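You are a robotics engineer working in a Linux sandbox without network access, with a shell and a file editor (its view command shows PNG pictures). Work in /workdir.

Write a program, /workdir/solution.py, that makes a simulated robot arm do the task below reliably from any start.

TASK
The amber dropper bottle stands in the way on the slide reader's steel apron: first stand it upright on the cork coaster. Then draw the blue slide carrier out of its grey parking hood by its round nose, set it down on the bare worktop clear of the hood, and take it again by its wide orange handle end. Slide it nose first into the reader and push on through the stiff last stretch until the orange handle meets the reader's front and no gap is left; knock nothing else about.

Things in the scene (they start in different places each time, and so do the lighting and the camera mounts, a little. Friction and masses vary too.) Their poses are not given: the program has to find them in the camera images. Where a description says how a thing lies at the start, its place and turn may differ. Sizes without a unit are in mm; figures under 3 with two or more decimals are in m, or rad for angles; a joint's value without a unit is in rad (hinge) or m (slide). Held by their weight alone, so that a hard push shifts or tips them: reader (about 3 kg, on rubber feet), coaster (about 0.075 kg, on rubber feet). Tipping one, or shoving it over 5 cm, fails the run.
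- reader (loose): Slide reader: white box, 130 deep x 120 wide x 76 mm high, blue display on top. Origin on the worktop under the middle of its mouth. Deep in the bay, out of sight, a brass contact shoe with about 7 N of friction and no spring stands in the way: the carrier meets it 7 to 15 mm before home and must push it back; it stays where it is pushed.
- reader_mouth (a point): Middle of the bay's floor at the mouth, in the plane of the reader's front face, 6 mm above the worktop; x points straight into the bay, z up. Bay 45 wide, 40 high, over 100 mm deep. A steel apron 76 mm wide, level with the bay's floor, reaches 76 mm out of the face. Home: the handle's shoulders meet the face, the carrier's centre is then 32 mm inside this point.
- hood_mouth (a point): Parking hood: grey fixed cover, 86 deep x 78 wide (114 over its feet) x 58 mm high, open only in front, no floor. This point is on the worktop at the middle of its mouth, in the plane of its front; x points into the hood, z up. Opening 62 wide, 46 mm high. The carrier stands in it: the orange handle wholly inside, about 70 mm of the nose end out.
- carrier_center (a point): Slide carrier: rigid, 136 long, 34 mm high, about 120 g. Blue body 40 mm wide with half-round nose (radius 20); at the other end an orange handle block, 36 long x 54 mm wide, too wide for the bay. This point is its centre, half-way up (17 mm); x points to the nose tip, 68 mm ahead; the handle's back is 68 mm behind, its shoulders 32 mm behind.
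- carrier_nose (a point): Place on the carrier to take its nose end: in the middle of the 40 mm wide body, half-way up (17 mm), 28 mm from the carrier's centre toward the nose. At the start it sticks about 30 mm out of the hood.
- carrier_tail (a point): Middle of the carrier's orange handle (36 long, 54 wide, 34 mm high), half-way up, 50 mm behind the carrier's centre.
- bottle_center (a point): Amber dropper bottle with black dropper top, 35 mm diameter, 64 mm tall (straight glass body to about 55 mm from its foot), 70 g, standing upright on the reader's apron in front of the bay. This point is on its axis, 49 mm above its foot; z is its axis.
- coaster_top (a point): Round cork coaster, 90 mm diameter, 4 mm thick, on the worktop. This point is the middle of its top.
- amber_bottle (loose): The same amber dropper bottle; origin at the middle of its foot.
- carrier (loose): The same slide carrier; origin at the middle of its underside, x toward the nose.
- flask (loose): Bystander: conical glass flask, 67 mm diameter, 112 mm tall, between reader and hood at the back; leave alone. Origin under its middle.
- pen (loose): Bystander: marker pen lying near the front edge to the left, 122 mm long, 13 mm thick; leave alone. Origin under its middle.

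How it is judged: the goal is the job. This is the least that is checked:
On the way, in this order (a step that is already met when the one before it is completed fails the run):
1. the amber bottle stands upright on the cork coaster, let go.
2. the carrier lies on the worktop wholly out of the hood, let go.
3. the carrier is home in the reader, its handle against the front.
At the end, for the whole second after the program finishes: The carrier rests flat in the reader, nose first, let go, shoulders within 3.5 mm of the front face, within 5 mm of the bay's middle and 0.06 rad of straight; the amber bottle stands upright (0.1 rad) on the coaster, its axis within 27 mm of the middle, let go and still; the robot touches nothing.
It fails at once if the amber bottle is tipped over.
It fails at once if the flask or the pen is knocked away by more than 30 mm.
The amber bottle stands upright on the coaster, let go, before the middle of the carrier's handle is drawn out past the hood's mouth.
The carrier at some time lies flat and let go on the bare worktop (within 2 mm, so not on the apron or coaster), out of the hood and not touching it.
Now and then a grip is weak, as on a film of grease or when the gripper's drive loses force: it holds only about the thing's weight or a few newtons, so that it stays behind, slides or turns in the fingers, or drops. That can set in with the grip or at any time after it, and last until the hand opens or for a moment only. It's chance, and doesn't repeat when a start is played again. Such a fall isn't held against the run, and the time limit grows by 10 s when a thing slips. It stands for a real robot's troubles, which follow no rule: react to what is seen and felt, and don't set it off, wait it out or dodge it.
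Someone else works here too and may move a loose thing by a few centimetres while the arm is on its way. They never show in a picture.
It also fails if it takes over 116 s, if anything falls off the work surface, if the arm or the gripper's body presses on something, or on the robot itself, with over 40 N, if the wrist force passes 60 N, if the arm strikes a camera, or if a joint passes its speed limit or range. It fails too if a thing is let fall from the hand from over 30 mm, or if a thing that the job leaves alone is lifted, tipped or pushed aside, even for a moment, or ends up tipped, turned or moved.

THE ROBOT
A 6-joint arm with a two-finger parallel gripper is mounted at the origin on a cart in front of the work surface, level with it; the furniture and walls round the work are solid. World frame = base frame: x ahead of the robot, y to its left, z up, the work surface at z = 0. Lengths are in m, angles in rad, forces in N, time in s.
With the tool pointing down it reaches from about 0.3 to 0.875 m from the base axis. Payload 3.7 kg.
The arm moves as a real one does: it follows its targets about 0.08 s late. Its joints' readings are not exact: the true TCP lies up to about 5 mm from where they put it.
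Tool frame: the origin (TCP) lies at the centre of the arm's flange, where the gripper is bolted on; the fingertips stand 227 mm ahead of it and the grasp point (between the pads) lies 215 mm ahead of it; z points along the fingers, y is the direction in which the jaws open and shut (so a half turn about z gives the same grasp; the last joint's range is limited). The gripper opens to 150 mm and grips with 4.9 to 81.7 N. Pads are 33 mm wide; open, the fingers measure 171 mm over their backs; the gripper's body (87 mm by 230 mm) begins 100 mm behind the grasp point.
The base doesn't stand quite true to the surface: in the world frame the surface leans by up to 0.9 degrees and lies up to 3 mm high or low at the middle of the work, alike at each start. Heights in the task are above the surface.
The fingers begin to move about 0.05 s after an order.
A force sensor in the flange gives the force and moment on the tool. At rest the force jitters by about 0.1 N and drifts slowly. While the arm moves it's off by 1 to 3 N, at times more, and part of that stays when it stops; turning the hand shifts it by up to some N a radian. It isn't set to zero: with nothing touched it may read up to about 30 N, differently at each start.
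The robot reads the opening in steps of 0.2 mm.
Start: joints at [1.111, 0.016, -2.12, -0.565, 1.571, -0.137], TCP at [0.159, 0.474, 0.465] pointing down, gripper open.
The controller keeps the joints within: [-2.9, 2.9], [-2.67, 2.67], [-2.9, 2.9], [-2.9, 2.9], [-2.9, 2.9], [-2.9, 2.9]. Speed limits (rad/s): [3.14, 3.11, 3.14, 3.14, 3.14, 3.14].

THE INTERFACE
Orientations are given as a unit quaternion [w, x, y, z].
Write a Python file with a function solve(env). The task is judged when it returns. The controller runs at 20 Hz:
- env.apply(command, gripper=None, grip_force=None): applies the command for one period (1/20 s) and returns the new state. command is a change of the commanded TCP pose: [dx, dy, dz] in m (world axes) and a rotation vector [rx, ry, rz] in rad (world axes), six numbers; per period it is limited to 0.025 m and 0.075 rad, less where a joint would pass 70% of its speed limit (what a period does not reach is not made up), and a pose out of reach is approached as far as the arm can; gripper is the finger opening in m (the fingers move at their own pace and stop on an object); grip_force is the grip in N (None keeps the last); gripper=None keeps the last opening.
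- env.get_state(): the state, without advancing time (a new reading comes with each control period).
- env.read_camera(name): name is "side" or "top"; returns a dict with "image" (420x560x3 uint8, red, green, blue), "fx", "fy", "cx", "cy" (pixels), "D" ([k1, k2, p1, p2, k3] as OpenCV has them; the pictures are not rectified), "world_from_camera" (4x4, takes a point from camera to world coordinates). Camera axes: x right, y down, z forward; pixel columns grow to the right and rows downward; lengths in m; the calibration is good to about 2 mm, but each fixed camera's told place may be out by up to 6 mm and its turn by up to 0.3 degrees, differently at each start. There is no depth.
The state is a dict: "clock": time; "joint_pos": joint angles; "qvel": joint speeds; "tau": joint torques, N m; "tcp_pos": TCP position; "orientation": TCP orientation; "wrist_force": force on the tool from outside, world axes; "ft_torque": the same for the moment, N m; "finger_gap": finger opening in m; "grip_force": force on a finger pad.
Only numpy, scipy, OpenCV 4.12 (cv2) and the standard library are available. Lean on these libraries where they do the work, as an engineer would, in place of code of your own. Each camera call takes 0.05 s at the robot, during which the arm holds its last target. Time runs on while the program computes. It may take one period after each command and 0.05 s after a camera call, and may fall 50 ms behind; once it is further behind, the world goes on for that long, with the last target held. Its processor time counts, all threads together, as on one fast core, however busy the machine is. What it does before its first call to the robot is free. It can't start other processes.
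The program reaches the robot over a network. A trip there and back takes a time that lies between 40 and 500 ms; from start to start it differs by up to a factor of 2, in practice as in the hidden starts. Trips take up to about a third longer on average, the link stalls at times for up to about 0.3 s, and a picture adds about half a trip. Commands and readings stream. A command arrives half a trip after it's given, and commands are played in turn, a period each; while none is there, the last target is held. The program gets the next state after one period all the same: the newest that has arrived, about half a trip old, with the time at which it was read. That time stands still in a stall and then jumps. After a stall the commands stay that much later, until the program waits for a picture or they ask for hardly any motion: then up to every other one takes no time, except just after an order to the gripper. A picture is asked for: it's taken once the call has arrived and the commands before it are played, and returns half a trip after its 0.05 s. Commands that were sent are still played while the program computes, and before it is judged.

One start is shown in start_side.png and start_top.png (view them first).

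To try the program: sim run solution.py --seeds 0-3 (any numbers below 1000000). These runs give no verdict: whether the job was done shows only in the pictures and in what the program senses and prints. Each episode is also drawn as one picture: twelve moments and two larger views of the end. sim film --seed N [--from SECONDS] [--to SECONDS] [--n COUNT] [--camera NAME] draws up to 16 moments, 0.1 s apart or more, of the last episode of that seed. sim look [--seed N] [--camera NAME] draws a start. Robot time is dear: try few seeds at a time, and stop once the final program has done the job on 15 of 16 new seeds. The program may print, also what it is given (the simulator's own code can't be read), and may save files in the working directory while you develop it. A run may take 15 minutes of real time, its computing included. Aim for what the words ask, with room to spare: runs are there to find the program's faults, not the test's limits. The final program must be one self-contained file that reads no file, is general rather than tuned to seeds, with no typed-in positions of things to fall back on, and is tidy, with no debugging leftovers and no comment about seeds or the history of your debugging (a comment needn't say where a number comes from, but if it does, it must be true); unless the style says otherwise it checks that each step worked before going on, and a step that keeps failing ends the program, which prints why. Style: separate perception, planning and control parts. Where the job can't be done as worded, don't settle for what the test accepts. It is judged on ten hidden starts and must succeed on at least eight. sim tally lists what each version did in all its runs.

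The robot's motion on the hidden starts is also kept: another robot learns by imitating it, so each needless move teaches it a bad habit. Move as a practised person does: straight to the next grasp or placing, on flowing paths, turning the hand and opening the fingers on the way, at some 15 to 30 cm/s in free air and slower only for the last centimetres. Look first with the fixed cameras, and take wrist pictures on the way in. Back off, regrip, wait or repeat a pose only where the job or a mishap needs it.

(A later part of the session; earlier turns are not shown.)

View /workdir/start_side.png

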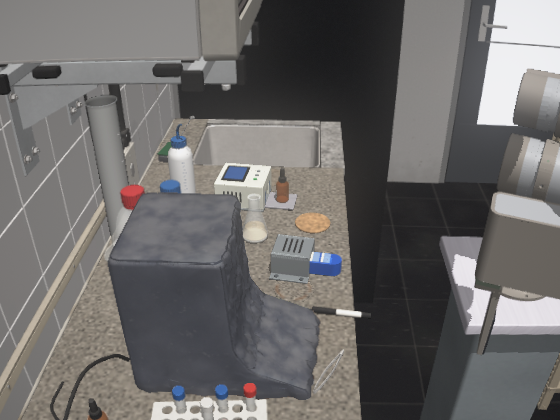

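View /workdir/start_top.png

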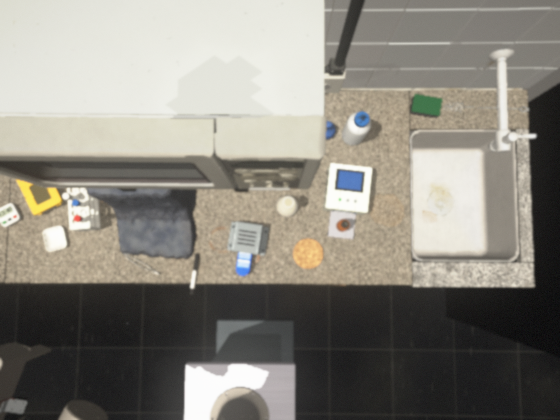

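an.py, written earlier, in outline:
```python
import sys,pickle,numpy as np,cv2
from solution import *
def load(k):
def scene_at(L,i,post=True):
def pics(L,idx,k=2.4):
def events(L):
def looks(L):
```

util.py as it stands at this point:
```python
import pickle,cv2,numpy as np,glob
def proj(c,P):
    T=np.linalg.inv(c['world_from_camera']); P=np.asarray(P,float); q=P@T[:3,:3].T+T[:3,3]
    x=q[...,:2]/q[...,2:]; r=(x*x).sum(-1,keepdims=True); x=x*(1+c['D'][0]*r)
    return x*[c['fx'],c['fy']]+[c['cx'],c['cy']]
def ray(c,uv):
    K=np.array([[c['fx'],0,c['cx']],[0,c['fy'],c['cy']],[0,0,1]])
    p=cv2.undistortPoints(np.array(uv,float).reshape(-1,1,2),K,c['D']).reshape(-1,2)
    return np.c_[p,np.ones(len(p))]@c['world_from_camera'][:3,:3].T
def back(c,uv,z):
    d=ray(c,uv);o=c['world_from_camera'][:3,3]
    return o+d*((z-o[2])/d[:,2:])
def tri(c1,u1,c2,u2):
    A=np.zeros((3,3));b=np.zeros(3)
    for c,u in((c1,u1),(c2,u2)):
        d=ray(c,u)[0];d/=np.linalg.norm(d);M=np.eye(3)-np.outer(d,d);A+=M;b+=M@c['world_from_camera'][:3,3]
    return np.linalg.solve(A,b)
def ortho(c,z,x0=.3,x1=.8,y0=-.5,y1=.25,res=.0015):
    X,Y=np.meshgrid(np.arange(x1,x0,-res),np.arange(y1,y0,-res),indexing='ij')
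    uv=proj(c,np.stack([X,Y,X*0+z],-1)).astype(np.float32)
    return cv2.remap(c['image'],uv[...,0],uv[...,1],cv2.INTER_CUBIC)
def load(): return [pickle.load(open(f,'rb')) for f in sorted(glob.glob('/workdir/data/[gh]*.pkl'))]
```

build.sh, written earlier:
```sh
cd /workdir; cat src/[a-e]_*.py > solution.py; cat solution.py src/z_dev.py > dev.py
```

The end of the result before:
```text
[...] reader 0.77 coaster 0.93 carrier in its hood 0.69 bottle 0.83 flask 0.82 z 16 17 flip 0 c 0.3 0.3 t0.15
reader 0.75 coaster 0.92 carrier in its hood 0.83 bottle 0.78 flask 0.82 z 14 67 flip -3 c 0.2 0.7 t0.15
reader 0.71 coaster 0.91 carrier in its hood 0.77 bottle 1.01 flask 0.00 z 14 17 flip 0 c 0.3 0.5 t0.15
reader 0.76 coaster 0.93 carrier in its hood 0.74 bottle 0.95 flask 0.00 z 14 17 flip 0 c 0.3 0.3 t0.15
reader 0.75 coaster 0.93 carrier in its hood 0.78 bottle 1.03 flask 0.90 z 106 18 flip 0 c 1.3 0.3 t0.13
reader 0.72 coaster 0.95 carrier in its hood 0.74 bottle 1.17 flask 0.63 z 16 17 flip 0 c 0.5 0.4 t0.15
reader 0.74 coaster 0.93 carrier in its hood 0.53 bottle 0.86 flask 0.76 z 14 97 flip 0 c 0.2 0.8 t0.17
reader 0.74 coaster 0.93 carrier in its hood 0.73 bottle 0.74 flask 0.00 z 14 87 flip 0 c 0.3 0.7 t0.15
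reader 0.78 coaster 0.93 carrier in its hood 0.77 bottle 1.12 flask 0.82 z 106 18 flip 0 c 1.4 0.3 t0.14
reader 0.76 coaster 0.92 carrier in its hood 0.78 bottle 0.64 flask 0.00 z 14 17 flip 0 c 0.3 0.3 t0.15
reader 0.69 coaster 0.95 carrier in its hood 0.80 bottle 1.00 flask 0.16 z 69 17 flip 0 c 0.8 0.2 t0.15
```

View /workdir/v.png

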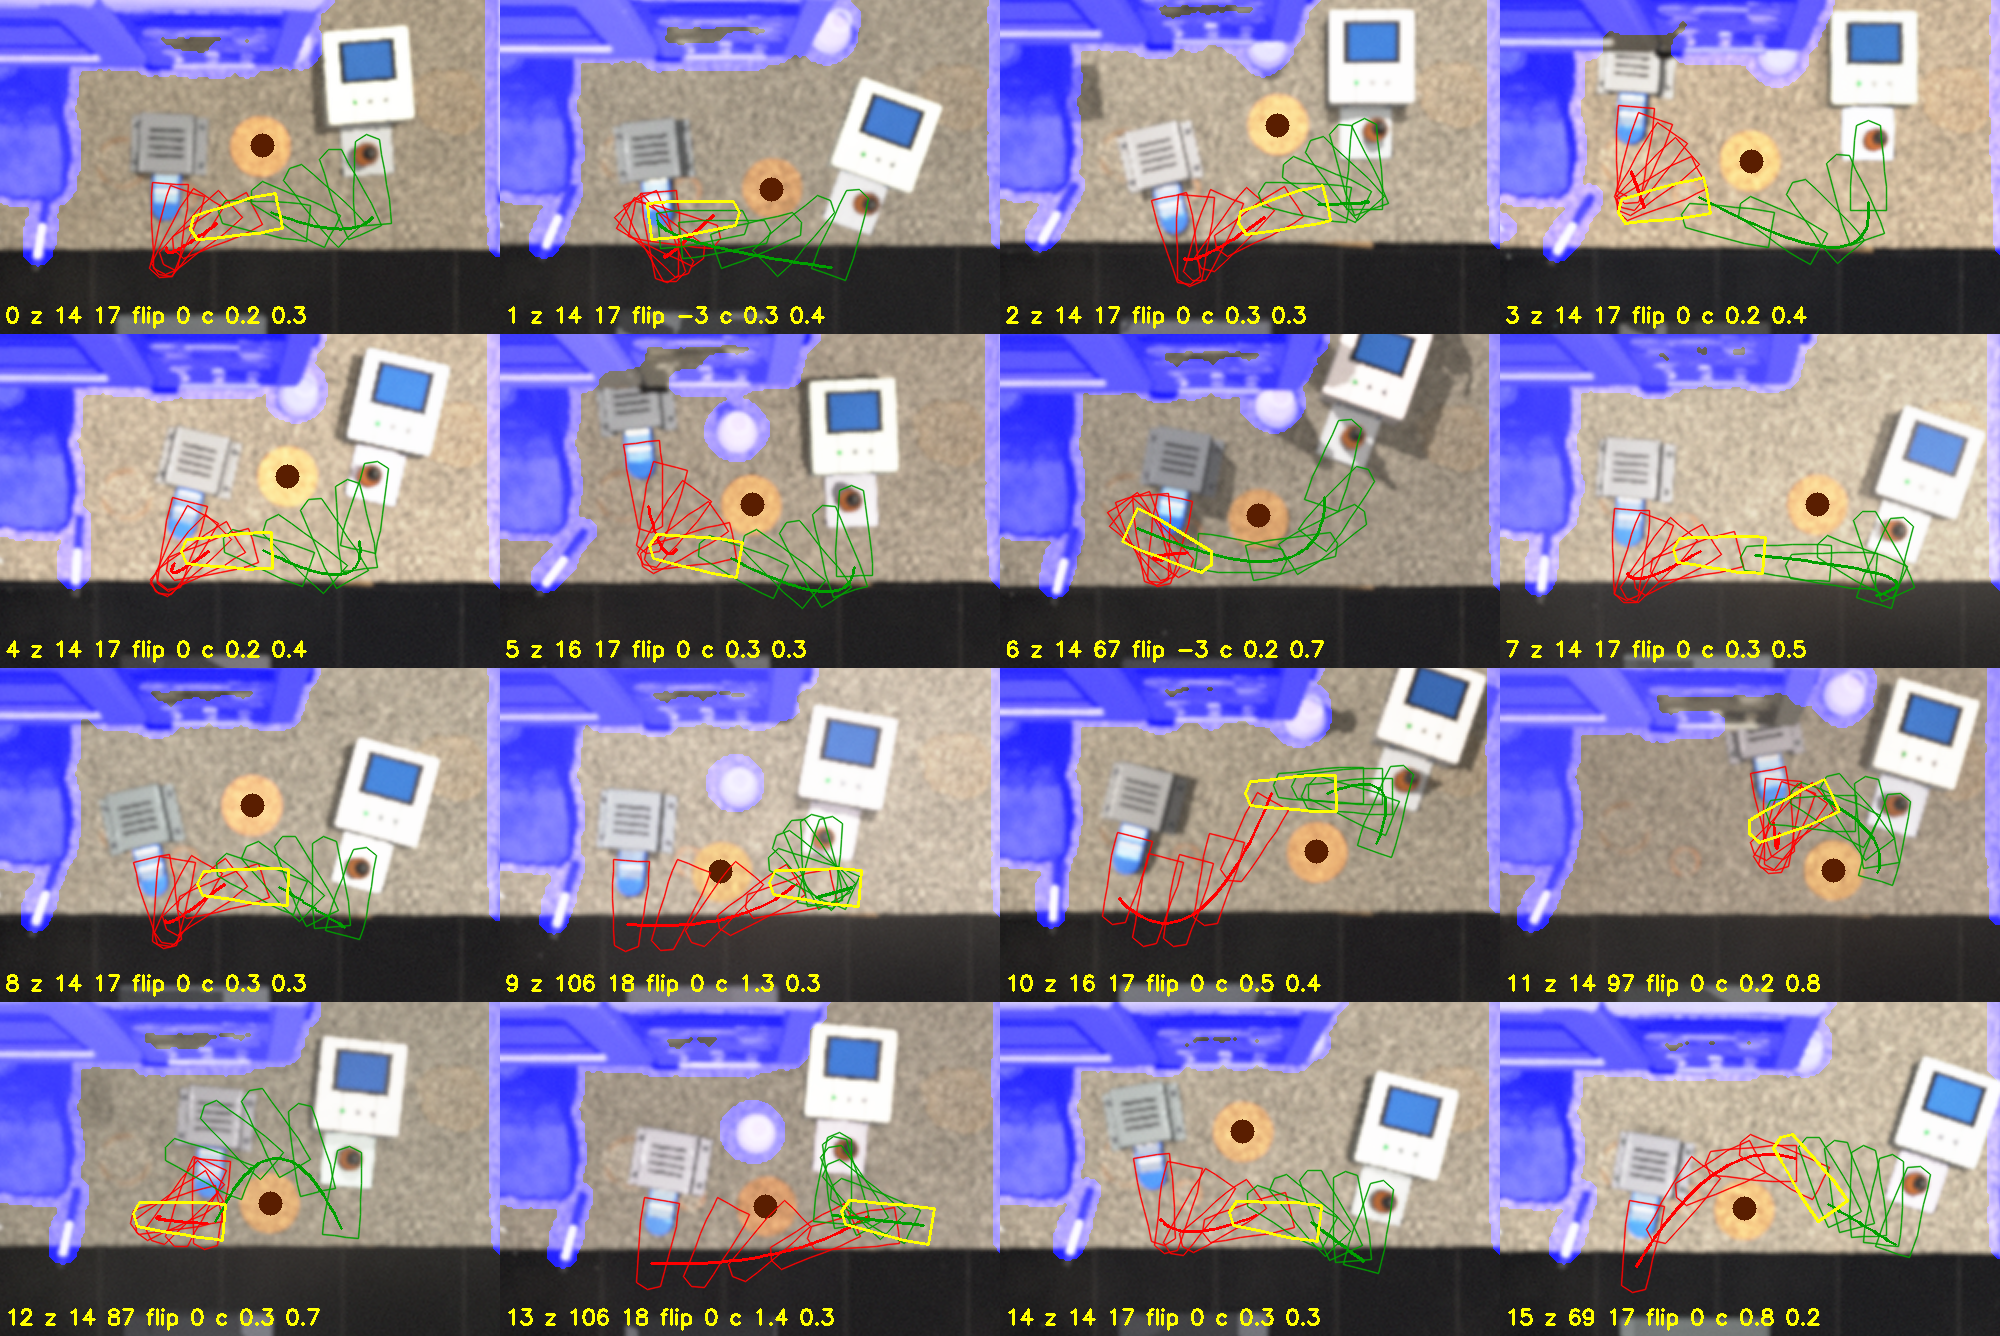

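```bash
cd /workdir; sh build.sh; sim run dev.py --seeds 0,6,8,11
```

```text
seed 0: stopped at 21.83 s: the force at the wrist passed 60 N (21.83 s, 2.48 s of it while the program computed)
  peaks (forces smoothed over 0.04 s; joint_speed as a share of its limit): {'wrist_N': 61.16, 'joint_speed': 0.32}
  printed:
    log 45482487
    unpark_carrier: the bottle is no longer on the coaster
    move_bottle: the grip was too weak to lift it
seed 6: ran (33.47 s, 3.03 s of it while the program computed)
  peaks (forces smoothed over 0.04 s; joint_speed as a share of its limit): {'wrist_N': 23.39, 'joint_speed': 0.45}
  printed:
    log 43872963
    Done: the bottle is on the coaster and the carrier is home.
seed 8: stopped at 12.01 s: the arm or the gripper's body pressed on something with over 40 N (gripper body/arm wrist3 on covered_analyser_c0) (12.01 s, 1.11 s of it while the program computed)
  peaks (forces smoothed over 0.04 s; joint_speed as a share of its limit): {'wrist_N': 48.31, 'joint_speed': 0.26}; upsets: ['coaster was moved 16 mm at 3.4 s']
  printed:
    log 42992472
seed 11: ran (36.59 s, 3.12 s of it while the program computed)
  peaks (forces smoothed over 0.04 s; joint_speed as a share of its limit): {'wrist_N': 13.45, 'joint_speed': 0.45}
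  printed:
    log 43220407
    Done: the bottle is on the coaster and the carrier is home.
seed 0 drawn, picture: /workdir/pics/film_25_0.png
seed 6 drawn, picture: /workdir/pics/film_25_6.png
seed 8 drawn, picture: /workdir/pics/film_25_8.png
seed 11 drawn, picture: /workdir/pics/film_25_11.png
4 run
```

```bash
cd /workdir; python3 an.py 42992472; cp v.png w.png; python3 an.py 45482487
```

View /workdir/v.png

View /workdir/pics/film_25_8.png

```text
follow      0.43- 4.40 [0:70] [ 536.8 -310.6  127.     0.2] Fmax [-2.5  5.  -1.7] gap 66.0 grip 0.0 
look        4.40- 4.90 [70:70] [ 536.8 -310.6  127.     0.2] Fmax [0. 0. 0.] gap 66.0 grip 0.0 
follow      4.90- 6.20 [70:91] [ 538.7 -305.    41.9    0.3] Fmax [-1.9  5.3  1.1] gap 66.0 grip 0.0 
take        6.20- 6.75 [91:102] [ 538.7 -305.    41.9    0.3] Fmax [-1.2  4.5 -0.4] gap 34.3 grip 15.0 
follow      6.75- 7.10 [102:109] [ 538.7 -305.    56.9    0.3] Fmax [-1.4  4.9 -1.9] gap 34.0 grip 11.3 
look        7.10- 7.35 [109:109] [ 538.7 -305.    56.9    0.3] Fmax [0. 0. 0.] gap 34.0 grip 11.3 
follow      7.35- 8.90 [109:136] [ 518.3 -108.5   52.    -3. ] Fmax [-2.   5.7 -1.8] gap 34.0 grip 11.3 
look        8.90- 9.15 [136:136] [ 518.3 -108.5   52.    -3. ] Fmax [0. 0. 0.] gap 34.0 grip 11.3 
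follow      9.15- 9.84 [136:146] [ 518.8 -108.3   72.1   -3. ] Fmax [-1.3  4.5 -1.7] gap 34.0 grip 11.3 
touch_down  9.84-10.64 [146:162] [ 518.8 -108.3   66.5   -3. ] Fmax [-0.8  0.4  1.4] gap 34.0 grip 11.3 
release    10.64-10.84 [162:166] [ 518.8 -108.3   66.5   -3. ] Fmax [-0.4  0.4  1.8] gap 34.7 grip 0.0 
follow     10.84-11.89 [166:187] [573.8  52.8  86.4  -7.5] Fmax [-1.8 -1.5  2.4] gap 75.9 grip 0.0 
1 t=4.9 2 reader [1.7 5.6 0.5] coaster [11.  18.3] bottle [1.9 5.7] carrier [1.7 5.3 1. ] hand [-0.2 -0.7  1.6  0.4]
2 t=7.3 1 reader [ 0.1 -0.  -0.1] coaster [ 0.  -0.1] bottle(held) [ 0.   0.  -0.7  0.   0.3] carrier [ 0.1 -0.   0.7] hand [-0.  -0.   0.3  0. ]
3 t=9.2 1 reader [ 0.3  0.2 -0.3] coaster [0.4 0.3] bottle(held) [ -0.    0.  -30.6   0.    0.4] carrier [0.4 0.3 0.3] hand [-0.4 -0.2  1.3  0.5]
final shoulders [ 46.3 345.3  18.3] 3064.7000341220014 bottle [-0.4 -0.2]
follow      0.43- 4.24 [0:67] [ 443.7 -294.7  127.   -34.6] Fmax [ 2.2  3.1 -1.7] gap 66.0 grip 0.0 
look        4.24- 4.75 [67:67] [ 443.7 -294.7  127.   -34.6] Fmax [0. 0. 0.] gap 66.0 grip 0.0 
follow      4.75- 6.03 [67:88] [ 441.3 -292.1   41.9  -34.7] Fmax [2.4 2.1 1.3] gap 66.0 grip 0.0 
take        6.03- 6.58 [88:99] [ 441.3 -292.1   41.9  -34.7] Fmax [ 2.   2.3 -1. ] gap 34.2 grip 15.0 
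follow      6.58- 6.93 [99:106] [ 441.3 -292.1   56.9  -34.7] Fmax [ 2.2  2.  -1.6] gap 34.2 grip 15.0 
look        6.93- 7.18 [106:106] [ 441.3 -292.1   56.9  -34.7] Fmax [0. 0. 0.] gap 34.2 grip 15.0 
follow      7.18- 8.43 [106:127] [ 464.7 -155.5   52.   -11.6] Fmax [ 2.3  2.4 -1.6] gap 34.2 grip 15.0 
look        8.43- 8.68 [127:127] [ 464.7 -155.5   52.   -11.6] Fmax [0. 0. 0.] gap 34.2 grip 15.0 
follow      8.68- 9.43 [127:138] [ 465.3 -155.6   73.8  -11.6] Fmax [ 1.9  1.8 -2. ] gap 34.2 grip 15.0 
touch_down  9.43-10.23 [138:154] [ 465.3 -155.6   68.2  -11.6] Fmax [ 0.5 -0.6  1.1] gap 34.2 grip 15.0 
release    10.23-10.43 [154:158] [ 465.3 -155.6   68.2  -11.6] Fmax [ 0.2 -0.3  1.5] gap 34.9 grip 0.0 
follow     10.43-11.58 [158:181] [447.7  14.3  86.    9.6] Fmax [-1.7 -1.8  2.1] gap 75.9 grip 0.0 
look       11.58-12.08 [181:181] [447.7  14.3  86.    9.6] Fmax [0. 0. 0.] gap 75.9 grip 0.0 
follow     12.08-13.27 [181:199] [ 465.2 -125.3  125.   -34.6] Fmax [-1.3  1.7  2.9] gap 66.0 grip 0.0 
look       13.27-13.78 [199:199] [ 465.2 -125.3  125.   -34.6] Fmax [0. 0. 0.] gap 66.0 grip 0.0 
follow     13.78-14.22 [199:205] [ 465.3 -155.5  125.1  -34.6] Fmax [-0.7  2.8  2.1] gap 66.0 grip 0.0 
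look       14.22-14.72 [205:205] [ 465.3 -155.5  125.1  -34.6] Fmax [0. 0. 0.] gap 66.0 grip 0.0 
follow     14.72-15.94 [205:226] [ 465.3 -155.8   40.1  -34.6] Fmax [1.5 1.4 2.3] gap 66.0 grip 0.0 
take       15.94-16.49 [226:237] [ 465.3 -155.8   40.1  -34.6] Fmax [-0.4  1.   1.6] gap 34.0 grip 15.0 
follow     16.49-16.84 [237:244] [ 465.3 -155.8   55.1  -34.6] Fmax [-0.7  1.4  4.1] gap 34.0 grip 15.0 
look       16.84-17.09 [244:244] [ 465.3 -155.8   55.1  -34.6] Fmax [0. 0. 0.] gap 34.0 grip 15.0 
follow     17.09-17.74 [244:253] [ 465.3 -155.8   40.1  -34.6] Fmax [-1.1  0.9  0.9] gap 34.0 grip 15.0 
release    17.74-17.94 [253:257] [ 465.3 -155.8   40.1  -34.6] Fmax [-6.   4.5 26.9] gap 34.7 grip 0.0 
look       17.94-18.45 [257:257] [ 465.3 -155.8   40.1  -34.6] Fmax [0. 0. 0.] gap 34.7 grip 0.0 
follow     18.45-19.46 [257:273] [ 439.5 -127.7  125.1  -34.6] Fmax [-0.9 -1.4  2.4] gap 66.0 grip 0.0 
look       19.46-19.96 [273:273] [ 439.5 -127.7  125.1  -34.6] Fmax [0. 0. 0.] gap 66.0 grip 0.0 
follow     19.96-20.41 [273:278] [ 464.5 -119.9  124.9  -34.5] Fmax [-1.6  0.9  1.9] gap 66.0 grip 0.0 
look       20.41-20.91 [278:278] [ 464.5 -119.9  124.9  -34.5] Fmax [0. 0. 0.] gap 66.0 grip 0.0 
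follow     20.91-21.73 [278:291] [ 464.6 -119.7   51.2  -34.5] Fmax [-0.8  1.3  2.3] gap 66.0 grip 0.0 
1 t=4.8 2 reader [-2.6  2.6 -0.6] coaster [-2.4  2.6] bottle [-2.5  2.6] carrier [-2.3  2.4  0.1] hand [ 0.3 -0.3  1.1 -0.5]
2 t=7.2 1 reader [ 0.   0.1 -0.2] coaster [0. 0.] bottle(held) [-0.8 -0.   0.2  0.  -1.9] carrier [ 0.  -0.  -0.9] hand [ 0.1 -0.   0.1 -0.2]
3 t=8.7 1 reader [ 0.4 -0.1 -0.1] coaster [ 0.5 -0.1] bottle(held) [ -0.1   0.1 -32.3   0.    1.9] carrier [ 0.5 -0.1 -0.8] hand [-0.5 -0.2  1.1  0.5]
4 t=12.1 2 reader [-0.1 -0.   0.5] coaster [-0.1 -0. ] bottle [ 0.8 30.2] carrier [-0.1 -0.1 -1.1] hand [ 0.3  0.   1.4 -1.3]
5 t=13.8 2 reader [-0.1 -0.2  0.5] coaster [-0.1 -0.1] bottle [  0.1 -30.2] carrier [-0.1 -0.1  0.8] hand [ 0.2  0.4  1.3 -1.4]
6 t=14.7 2 reader [-0.1 -0.1  0. ] coaster [-0.1 -0.1] bottle [-0.  -0.3] carrier [-0.1 -0.1 -0.1] hand [ 0.3  0.4  0.1 -0.5]
7 t=17.1 1 reader [-0.  0.  0.] coaster [-0.  0.] bottle(held) [ -0.1  -0.  -30.   -0.   -1.5] carrier [-0.  -0.  -0.6] hand [ 0.1 -0.   0.1 -0.1]
8 t=18.4 2 reader [-0.   0.2  0. ] coaster [0.  0.2] bottle [-25.8  28.1] carrier [ 0.   0.2 -0.1] hand [-0.  -0.2  0.7  0.8]
9 t=20.0 2 reader [0.  0.1 0.4] coaster [0.  0.1] bottle [25.   7.8] carrier [-0.   0.   0.6] hand [-0.1  0.1  1.7 -2.6]
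10 t=20.9 2 reader [0.  0.  0.1] coaster [0.1 0. ] bottle [0.1 0.3] carrier [0.  0.  0.5] hand [-0.2  0.2  1.1  0.4]
final shoulders [-78.7 303.4  17.5] -2700.555212136953 bottle [ 0.3 35.8]
```

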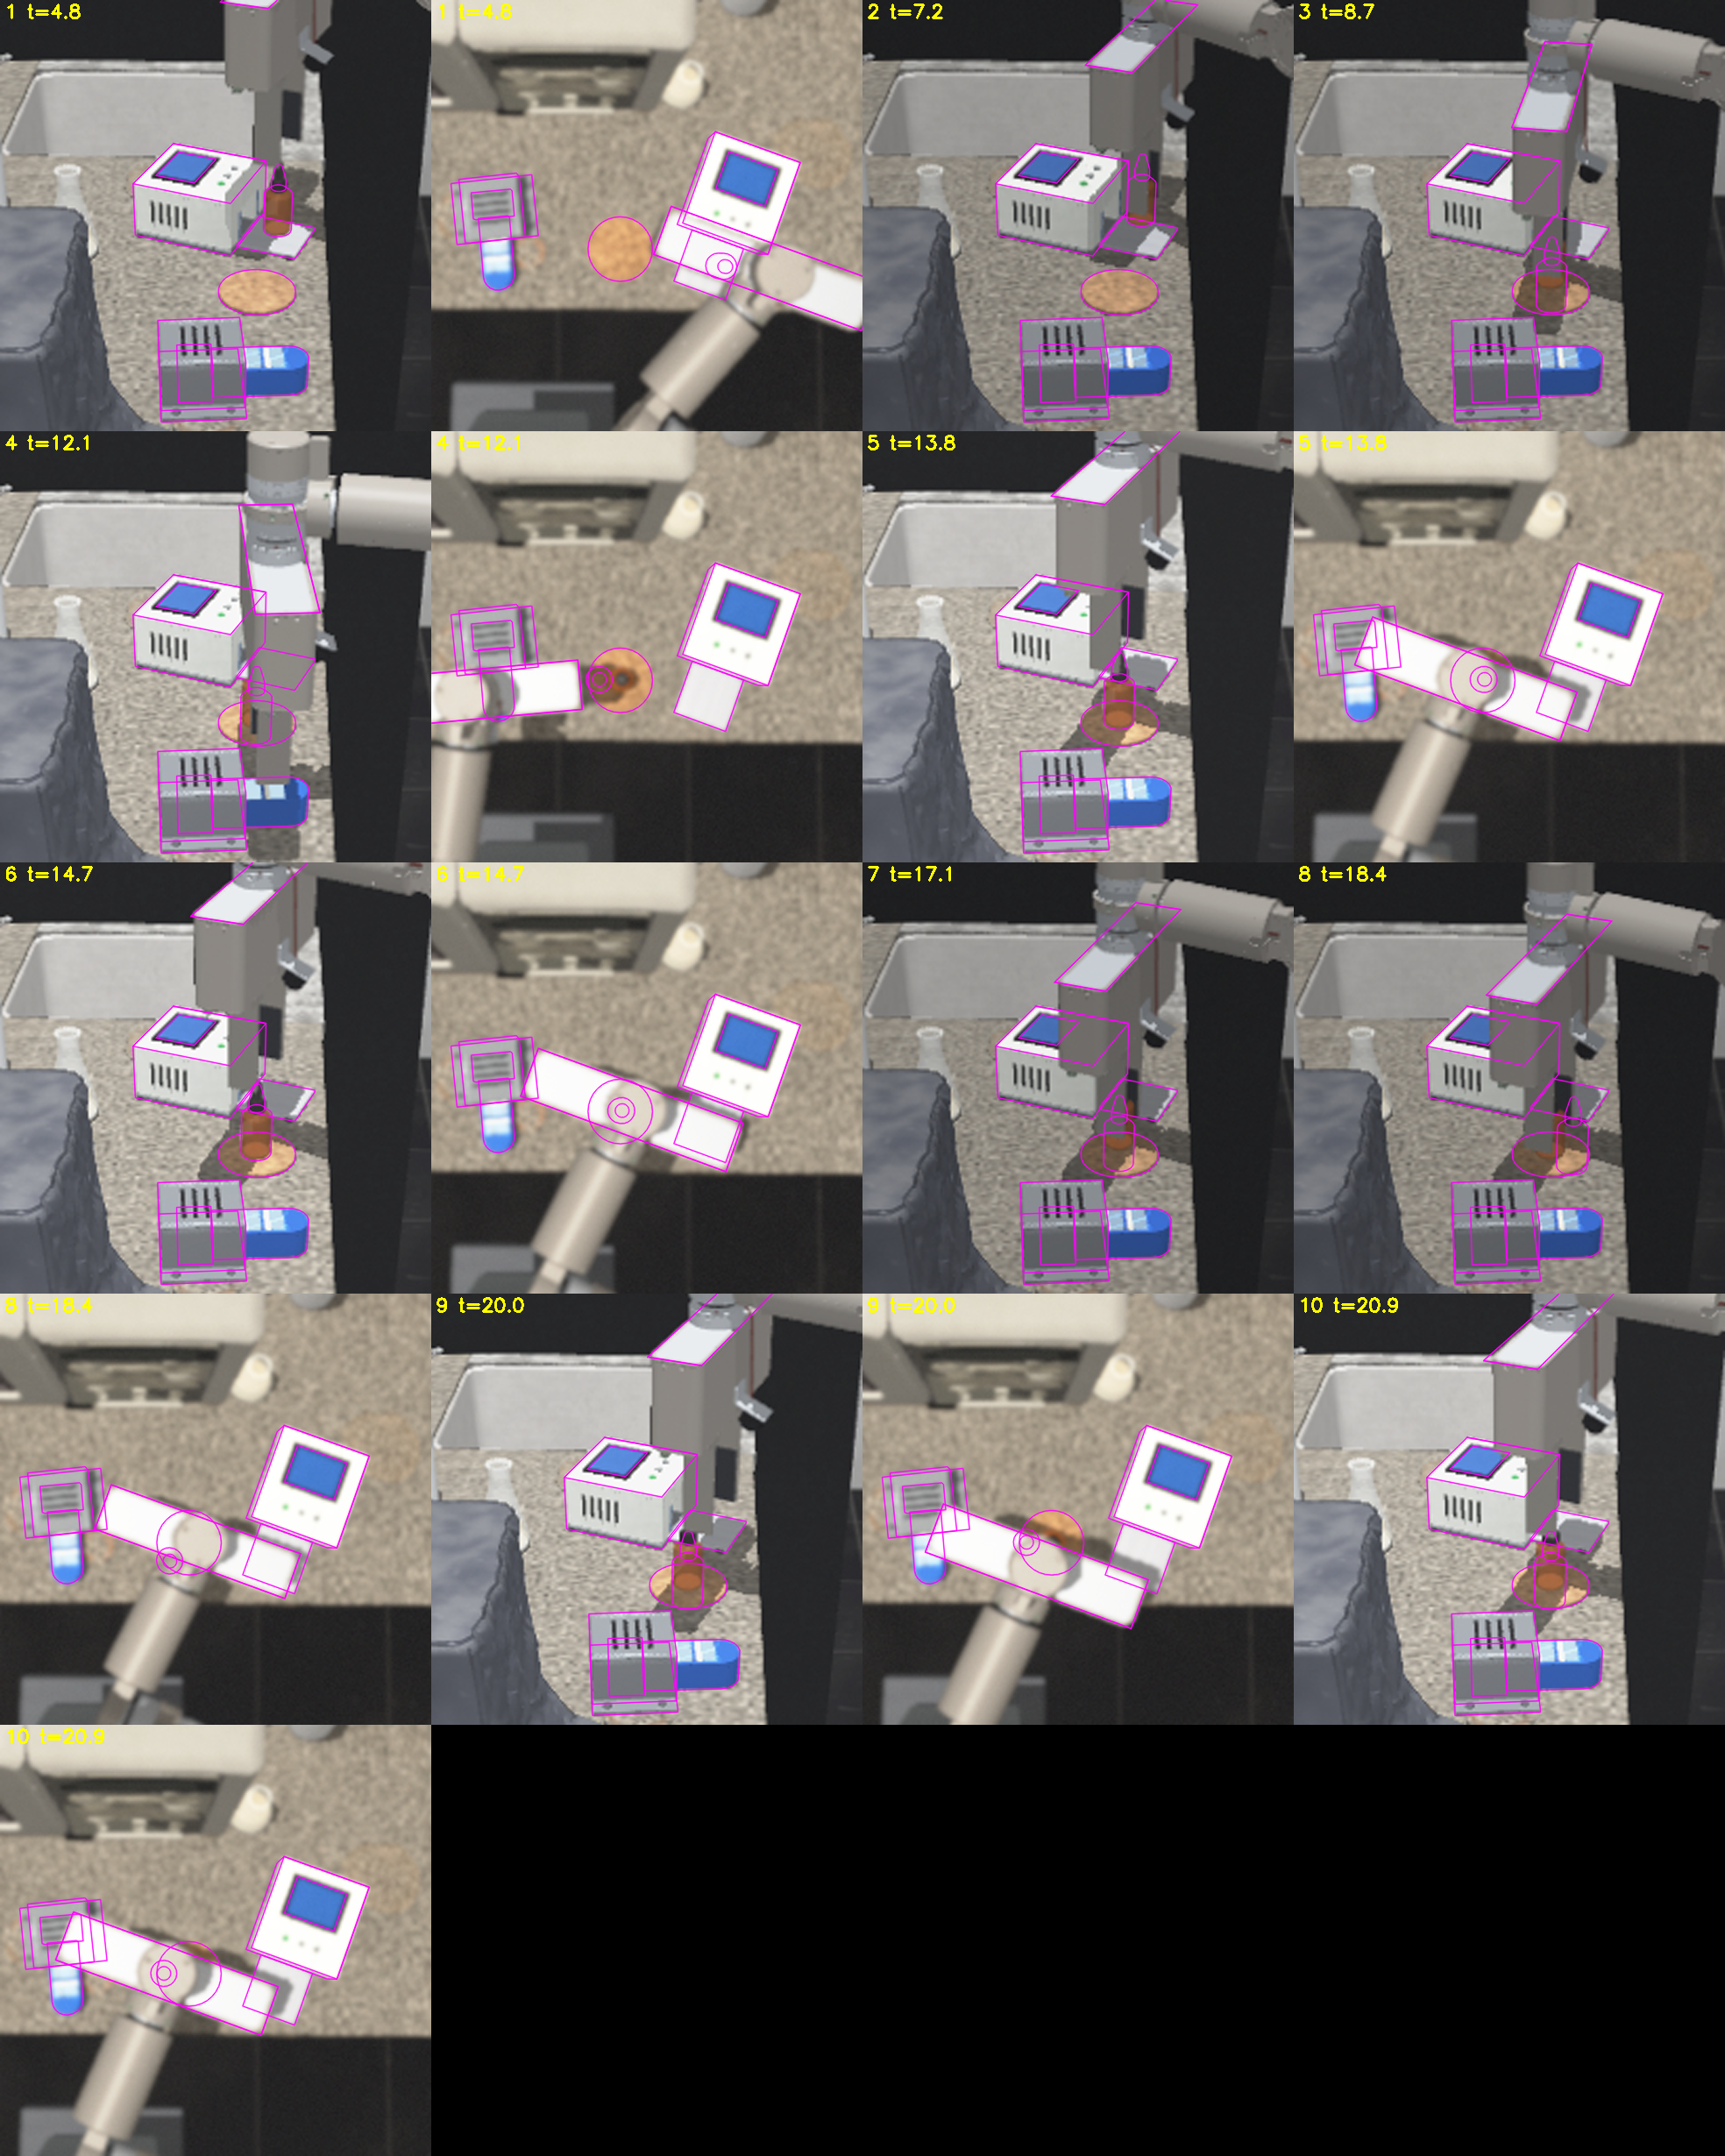

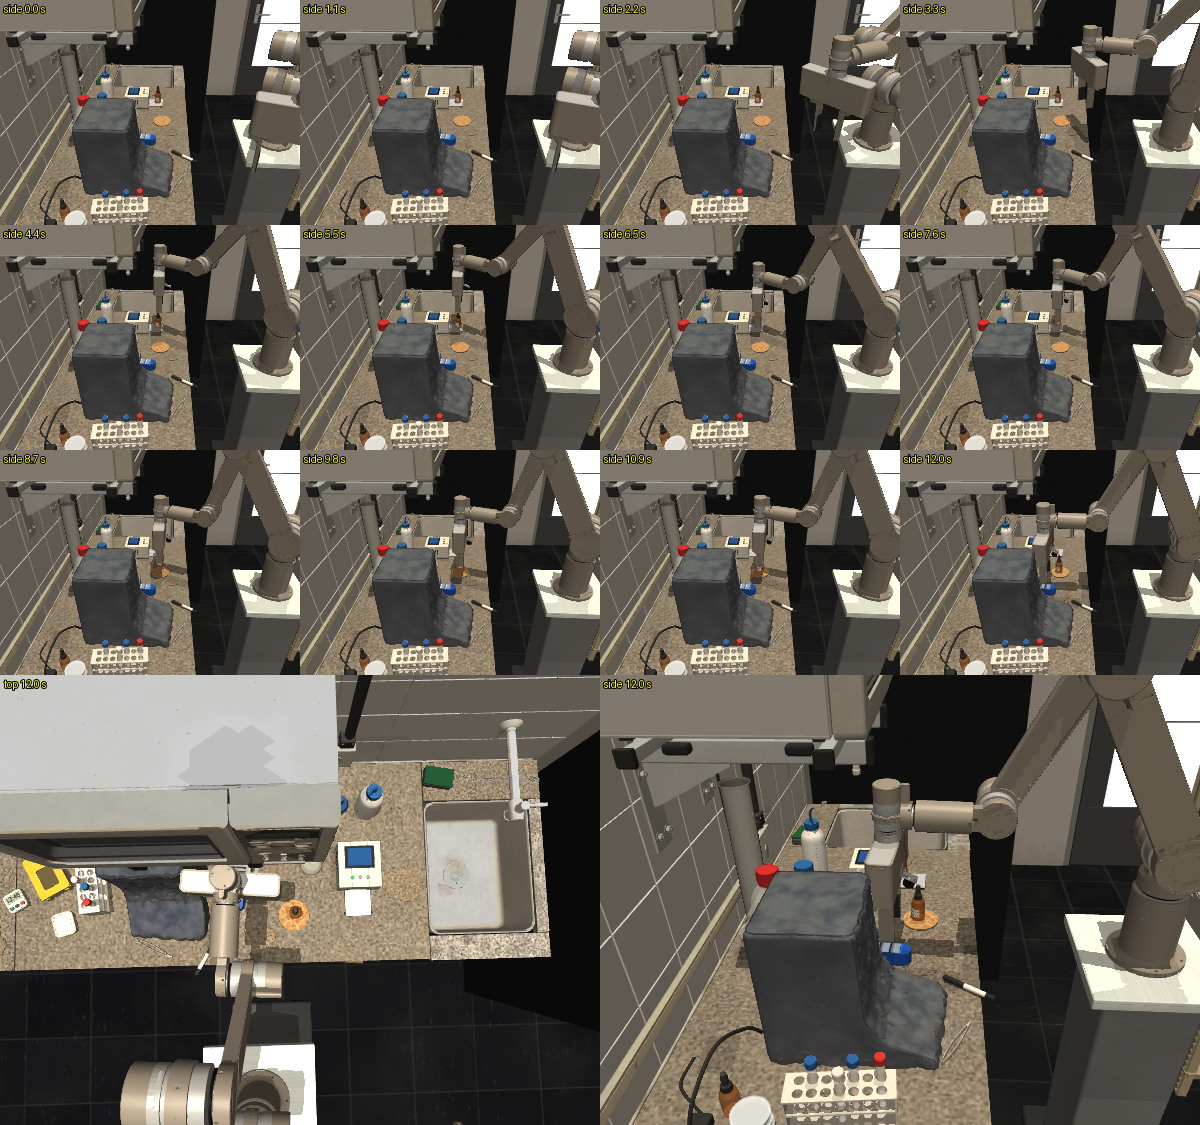

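```bash
cd /workdir; python3 - <<'E'
from an import *
import util
L=load('42992472');n=len(L['steps']);steps(L,n-8,n)
print(L['steps'][-1][4])
np.set_printoptions(precision=3)
# mean ortho-free triangulation of cover corners
D=util.load();d=D[1];s=d['side'][0];t=d['top'][0];f=lambda u:(np.array(u)+.5)/3-.5
print(util.tri(s,f((708,597)),t,f((512,583))),util.tri(s,f((645,785)),t,f((255,578))))
im=np.clip(t['image'][175:265,70:215].astype(float)*2.2,0,255).astype(np.uint8)
a=cv2.resize(im,None,fx=6,fy=6,interpolation=cv2.INTER_CUBIC)
rows=[]
for k,i in(('45482487',3),('45482487',4),('45482487',6),('42992472',3),('43220407',5),('43872963',5)):
    sc=scene_at(load(k),i);row=[]
    for p in sc.pictures[-1:]:
        c=p.project(sc['coaster'][:3]).astype(int);sl=np.s_[c[1]-45:c[1]+25,c[0]-35:c[0]+35]
        col=np.log(load(k)['looks'][i]['shots'][p.name]['image'].astype(np.float32)+8)-p.worktop_colour
        rg=col[...,0]-col[...,1];rb=col[...,0]-col[...,2]
        cm=lambda x,s:cv2.applyColorMap(np.clip(128+x/s*127,0,255).astype(np.uint8),cv2.COLORMAP_JET)[...,::-1]
        rows.append(cv2.resize(np.vstack([load(k)['looks'][i]['shots'][p.name]['image'][sl],cm(rg[sl],.4),cm((rg-.42*rb)[sl],.12)]),None,fx=4,fy=4,interpolation=cv2.INTER_NEAREST))
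b=np.hstack(rows);a=np.pad(a,((0,0),(0,b.shape[1]-a.shape[1]),(0,0)))
cv2.imwrite('v.png',np.vstack([a,b])[...,::-1])
E
```

View /workdir/v.png

```text
179 11.54 [590.9 -25.7  87.2  -6.2] [-10.6 -55.1   3.7] [ 1.7 -1.3  1.7] [-6.  -5.3 -2.8] 76.0 75.9 0.0
180 11.59 [589.5 -11.9  87.   -6.5] [ -3.1 -57.4   3.1] [ 0.8 -0.4  2.2] [-2.6 -3.8 -4.8] 76.0 75.9 0.0
181 11.64 [587.3   1.9  86.9  -6.7] [  3.  -58.2   2.5] [ 0.9 -0.9  0.8] [ 3.4 -4.9 -4.5] 76.0 75.9 0.0
182 11.69 [584.4  15.3  86.7  -6.9] [  7.6 -58.    2.1] [ 0.1 -0.8  1. ] [ 2.  -3.3 -5.1] 76.0 75.9 0.0
183 11.74 [581.2  27.7  86.6  -7.1] [ 10.9 -56.4   1.8] [ 0.5 -0.3  2.4] [ 2.5 -1.6 -4.4] 76.0 75.9 0.0
184 11.79 [578.3  38.   86.5  -7.3] [ 12.5 -52.7   1.1] [ 0.4 -0.8  1.9] [ 3.   1.3 -4. ] 76.0 75.9 0.0
185 11.84 [576.   45.7  86.4  -7.4] [ 12.6 -46.6   0.7] [-0.   0.5  1.7] [ 5.2  1.8 -4.8] 76.0 75.9 0.0
186 11.89 [574.5  50.5  86.4  -7.4] [ 11.2 -37.8   0.5] [0.5 0.  1.6] [ 8.2  3.2 -5.3] 76.0 75.9 0.0
[0.6 0.  0.1]
[0.604 0.15  0.271] [0.605 0.349 0.281]
```

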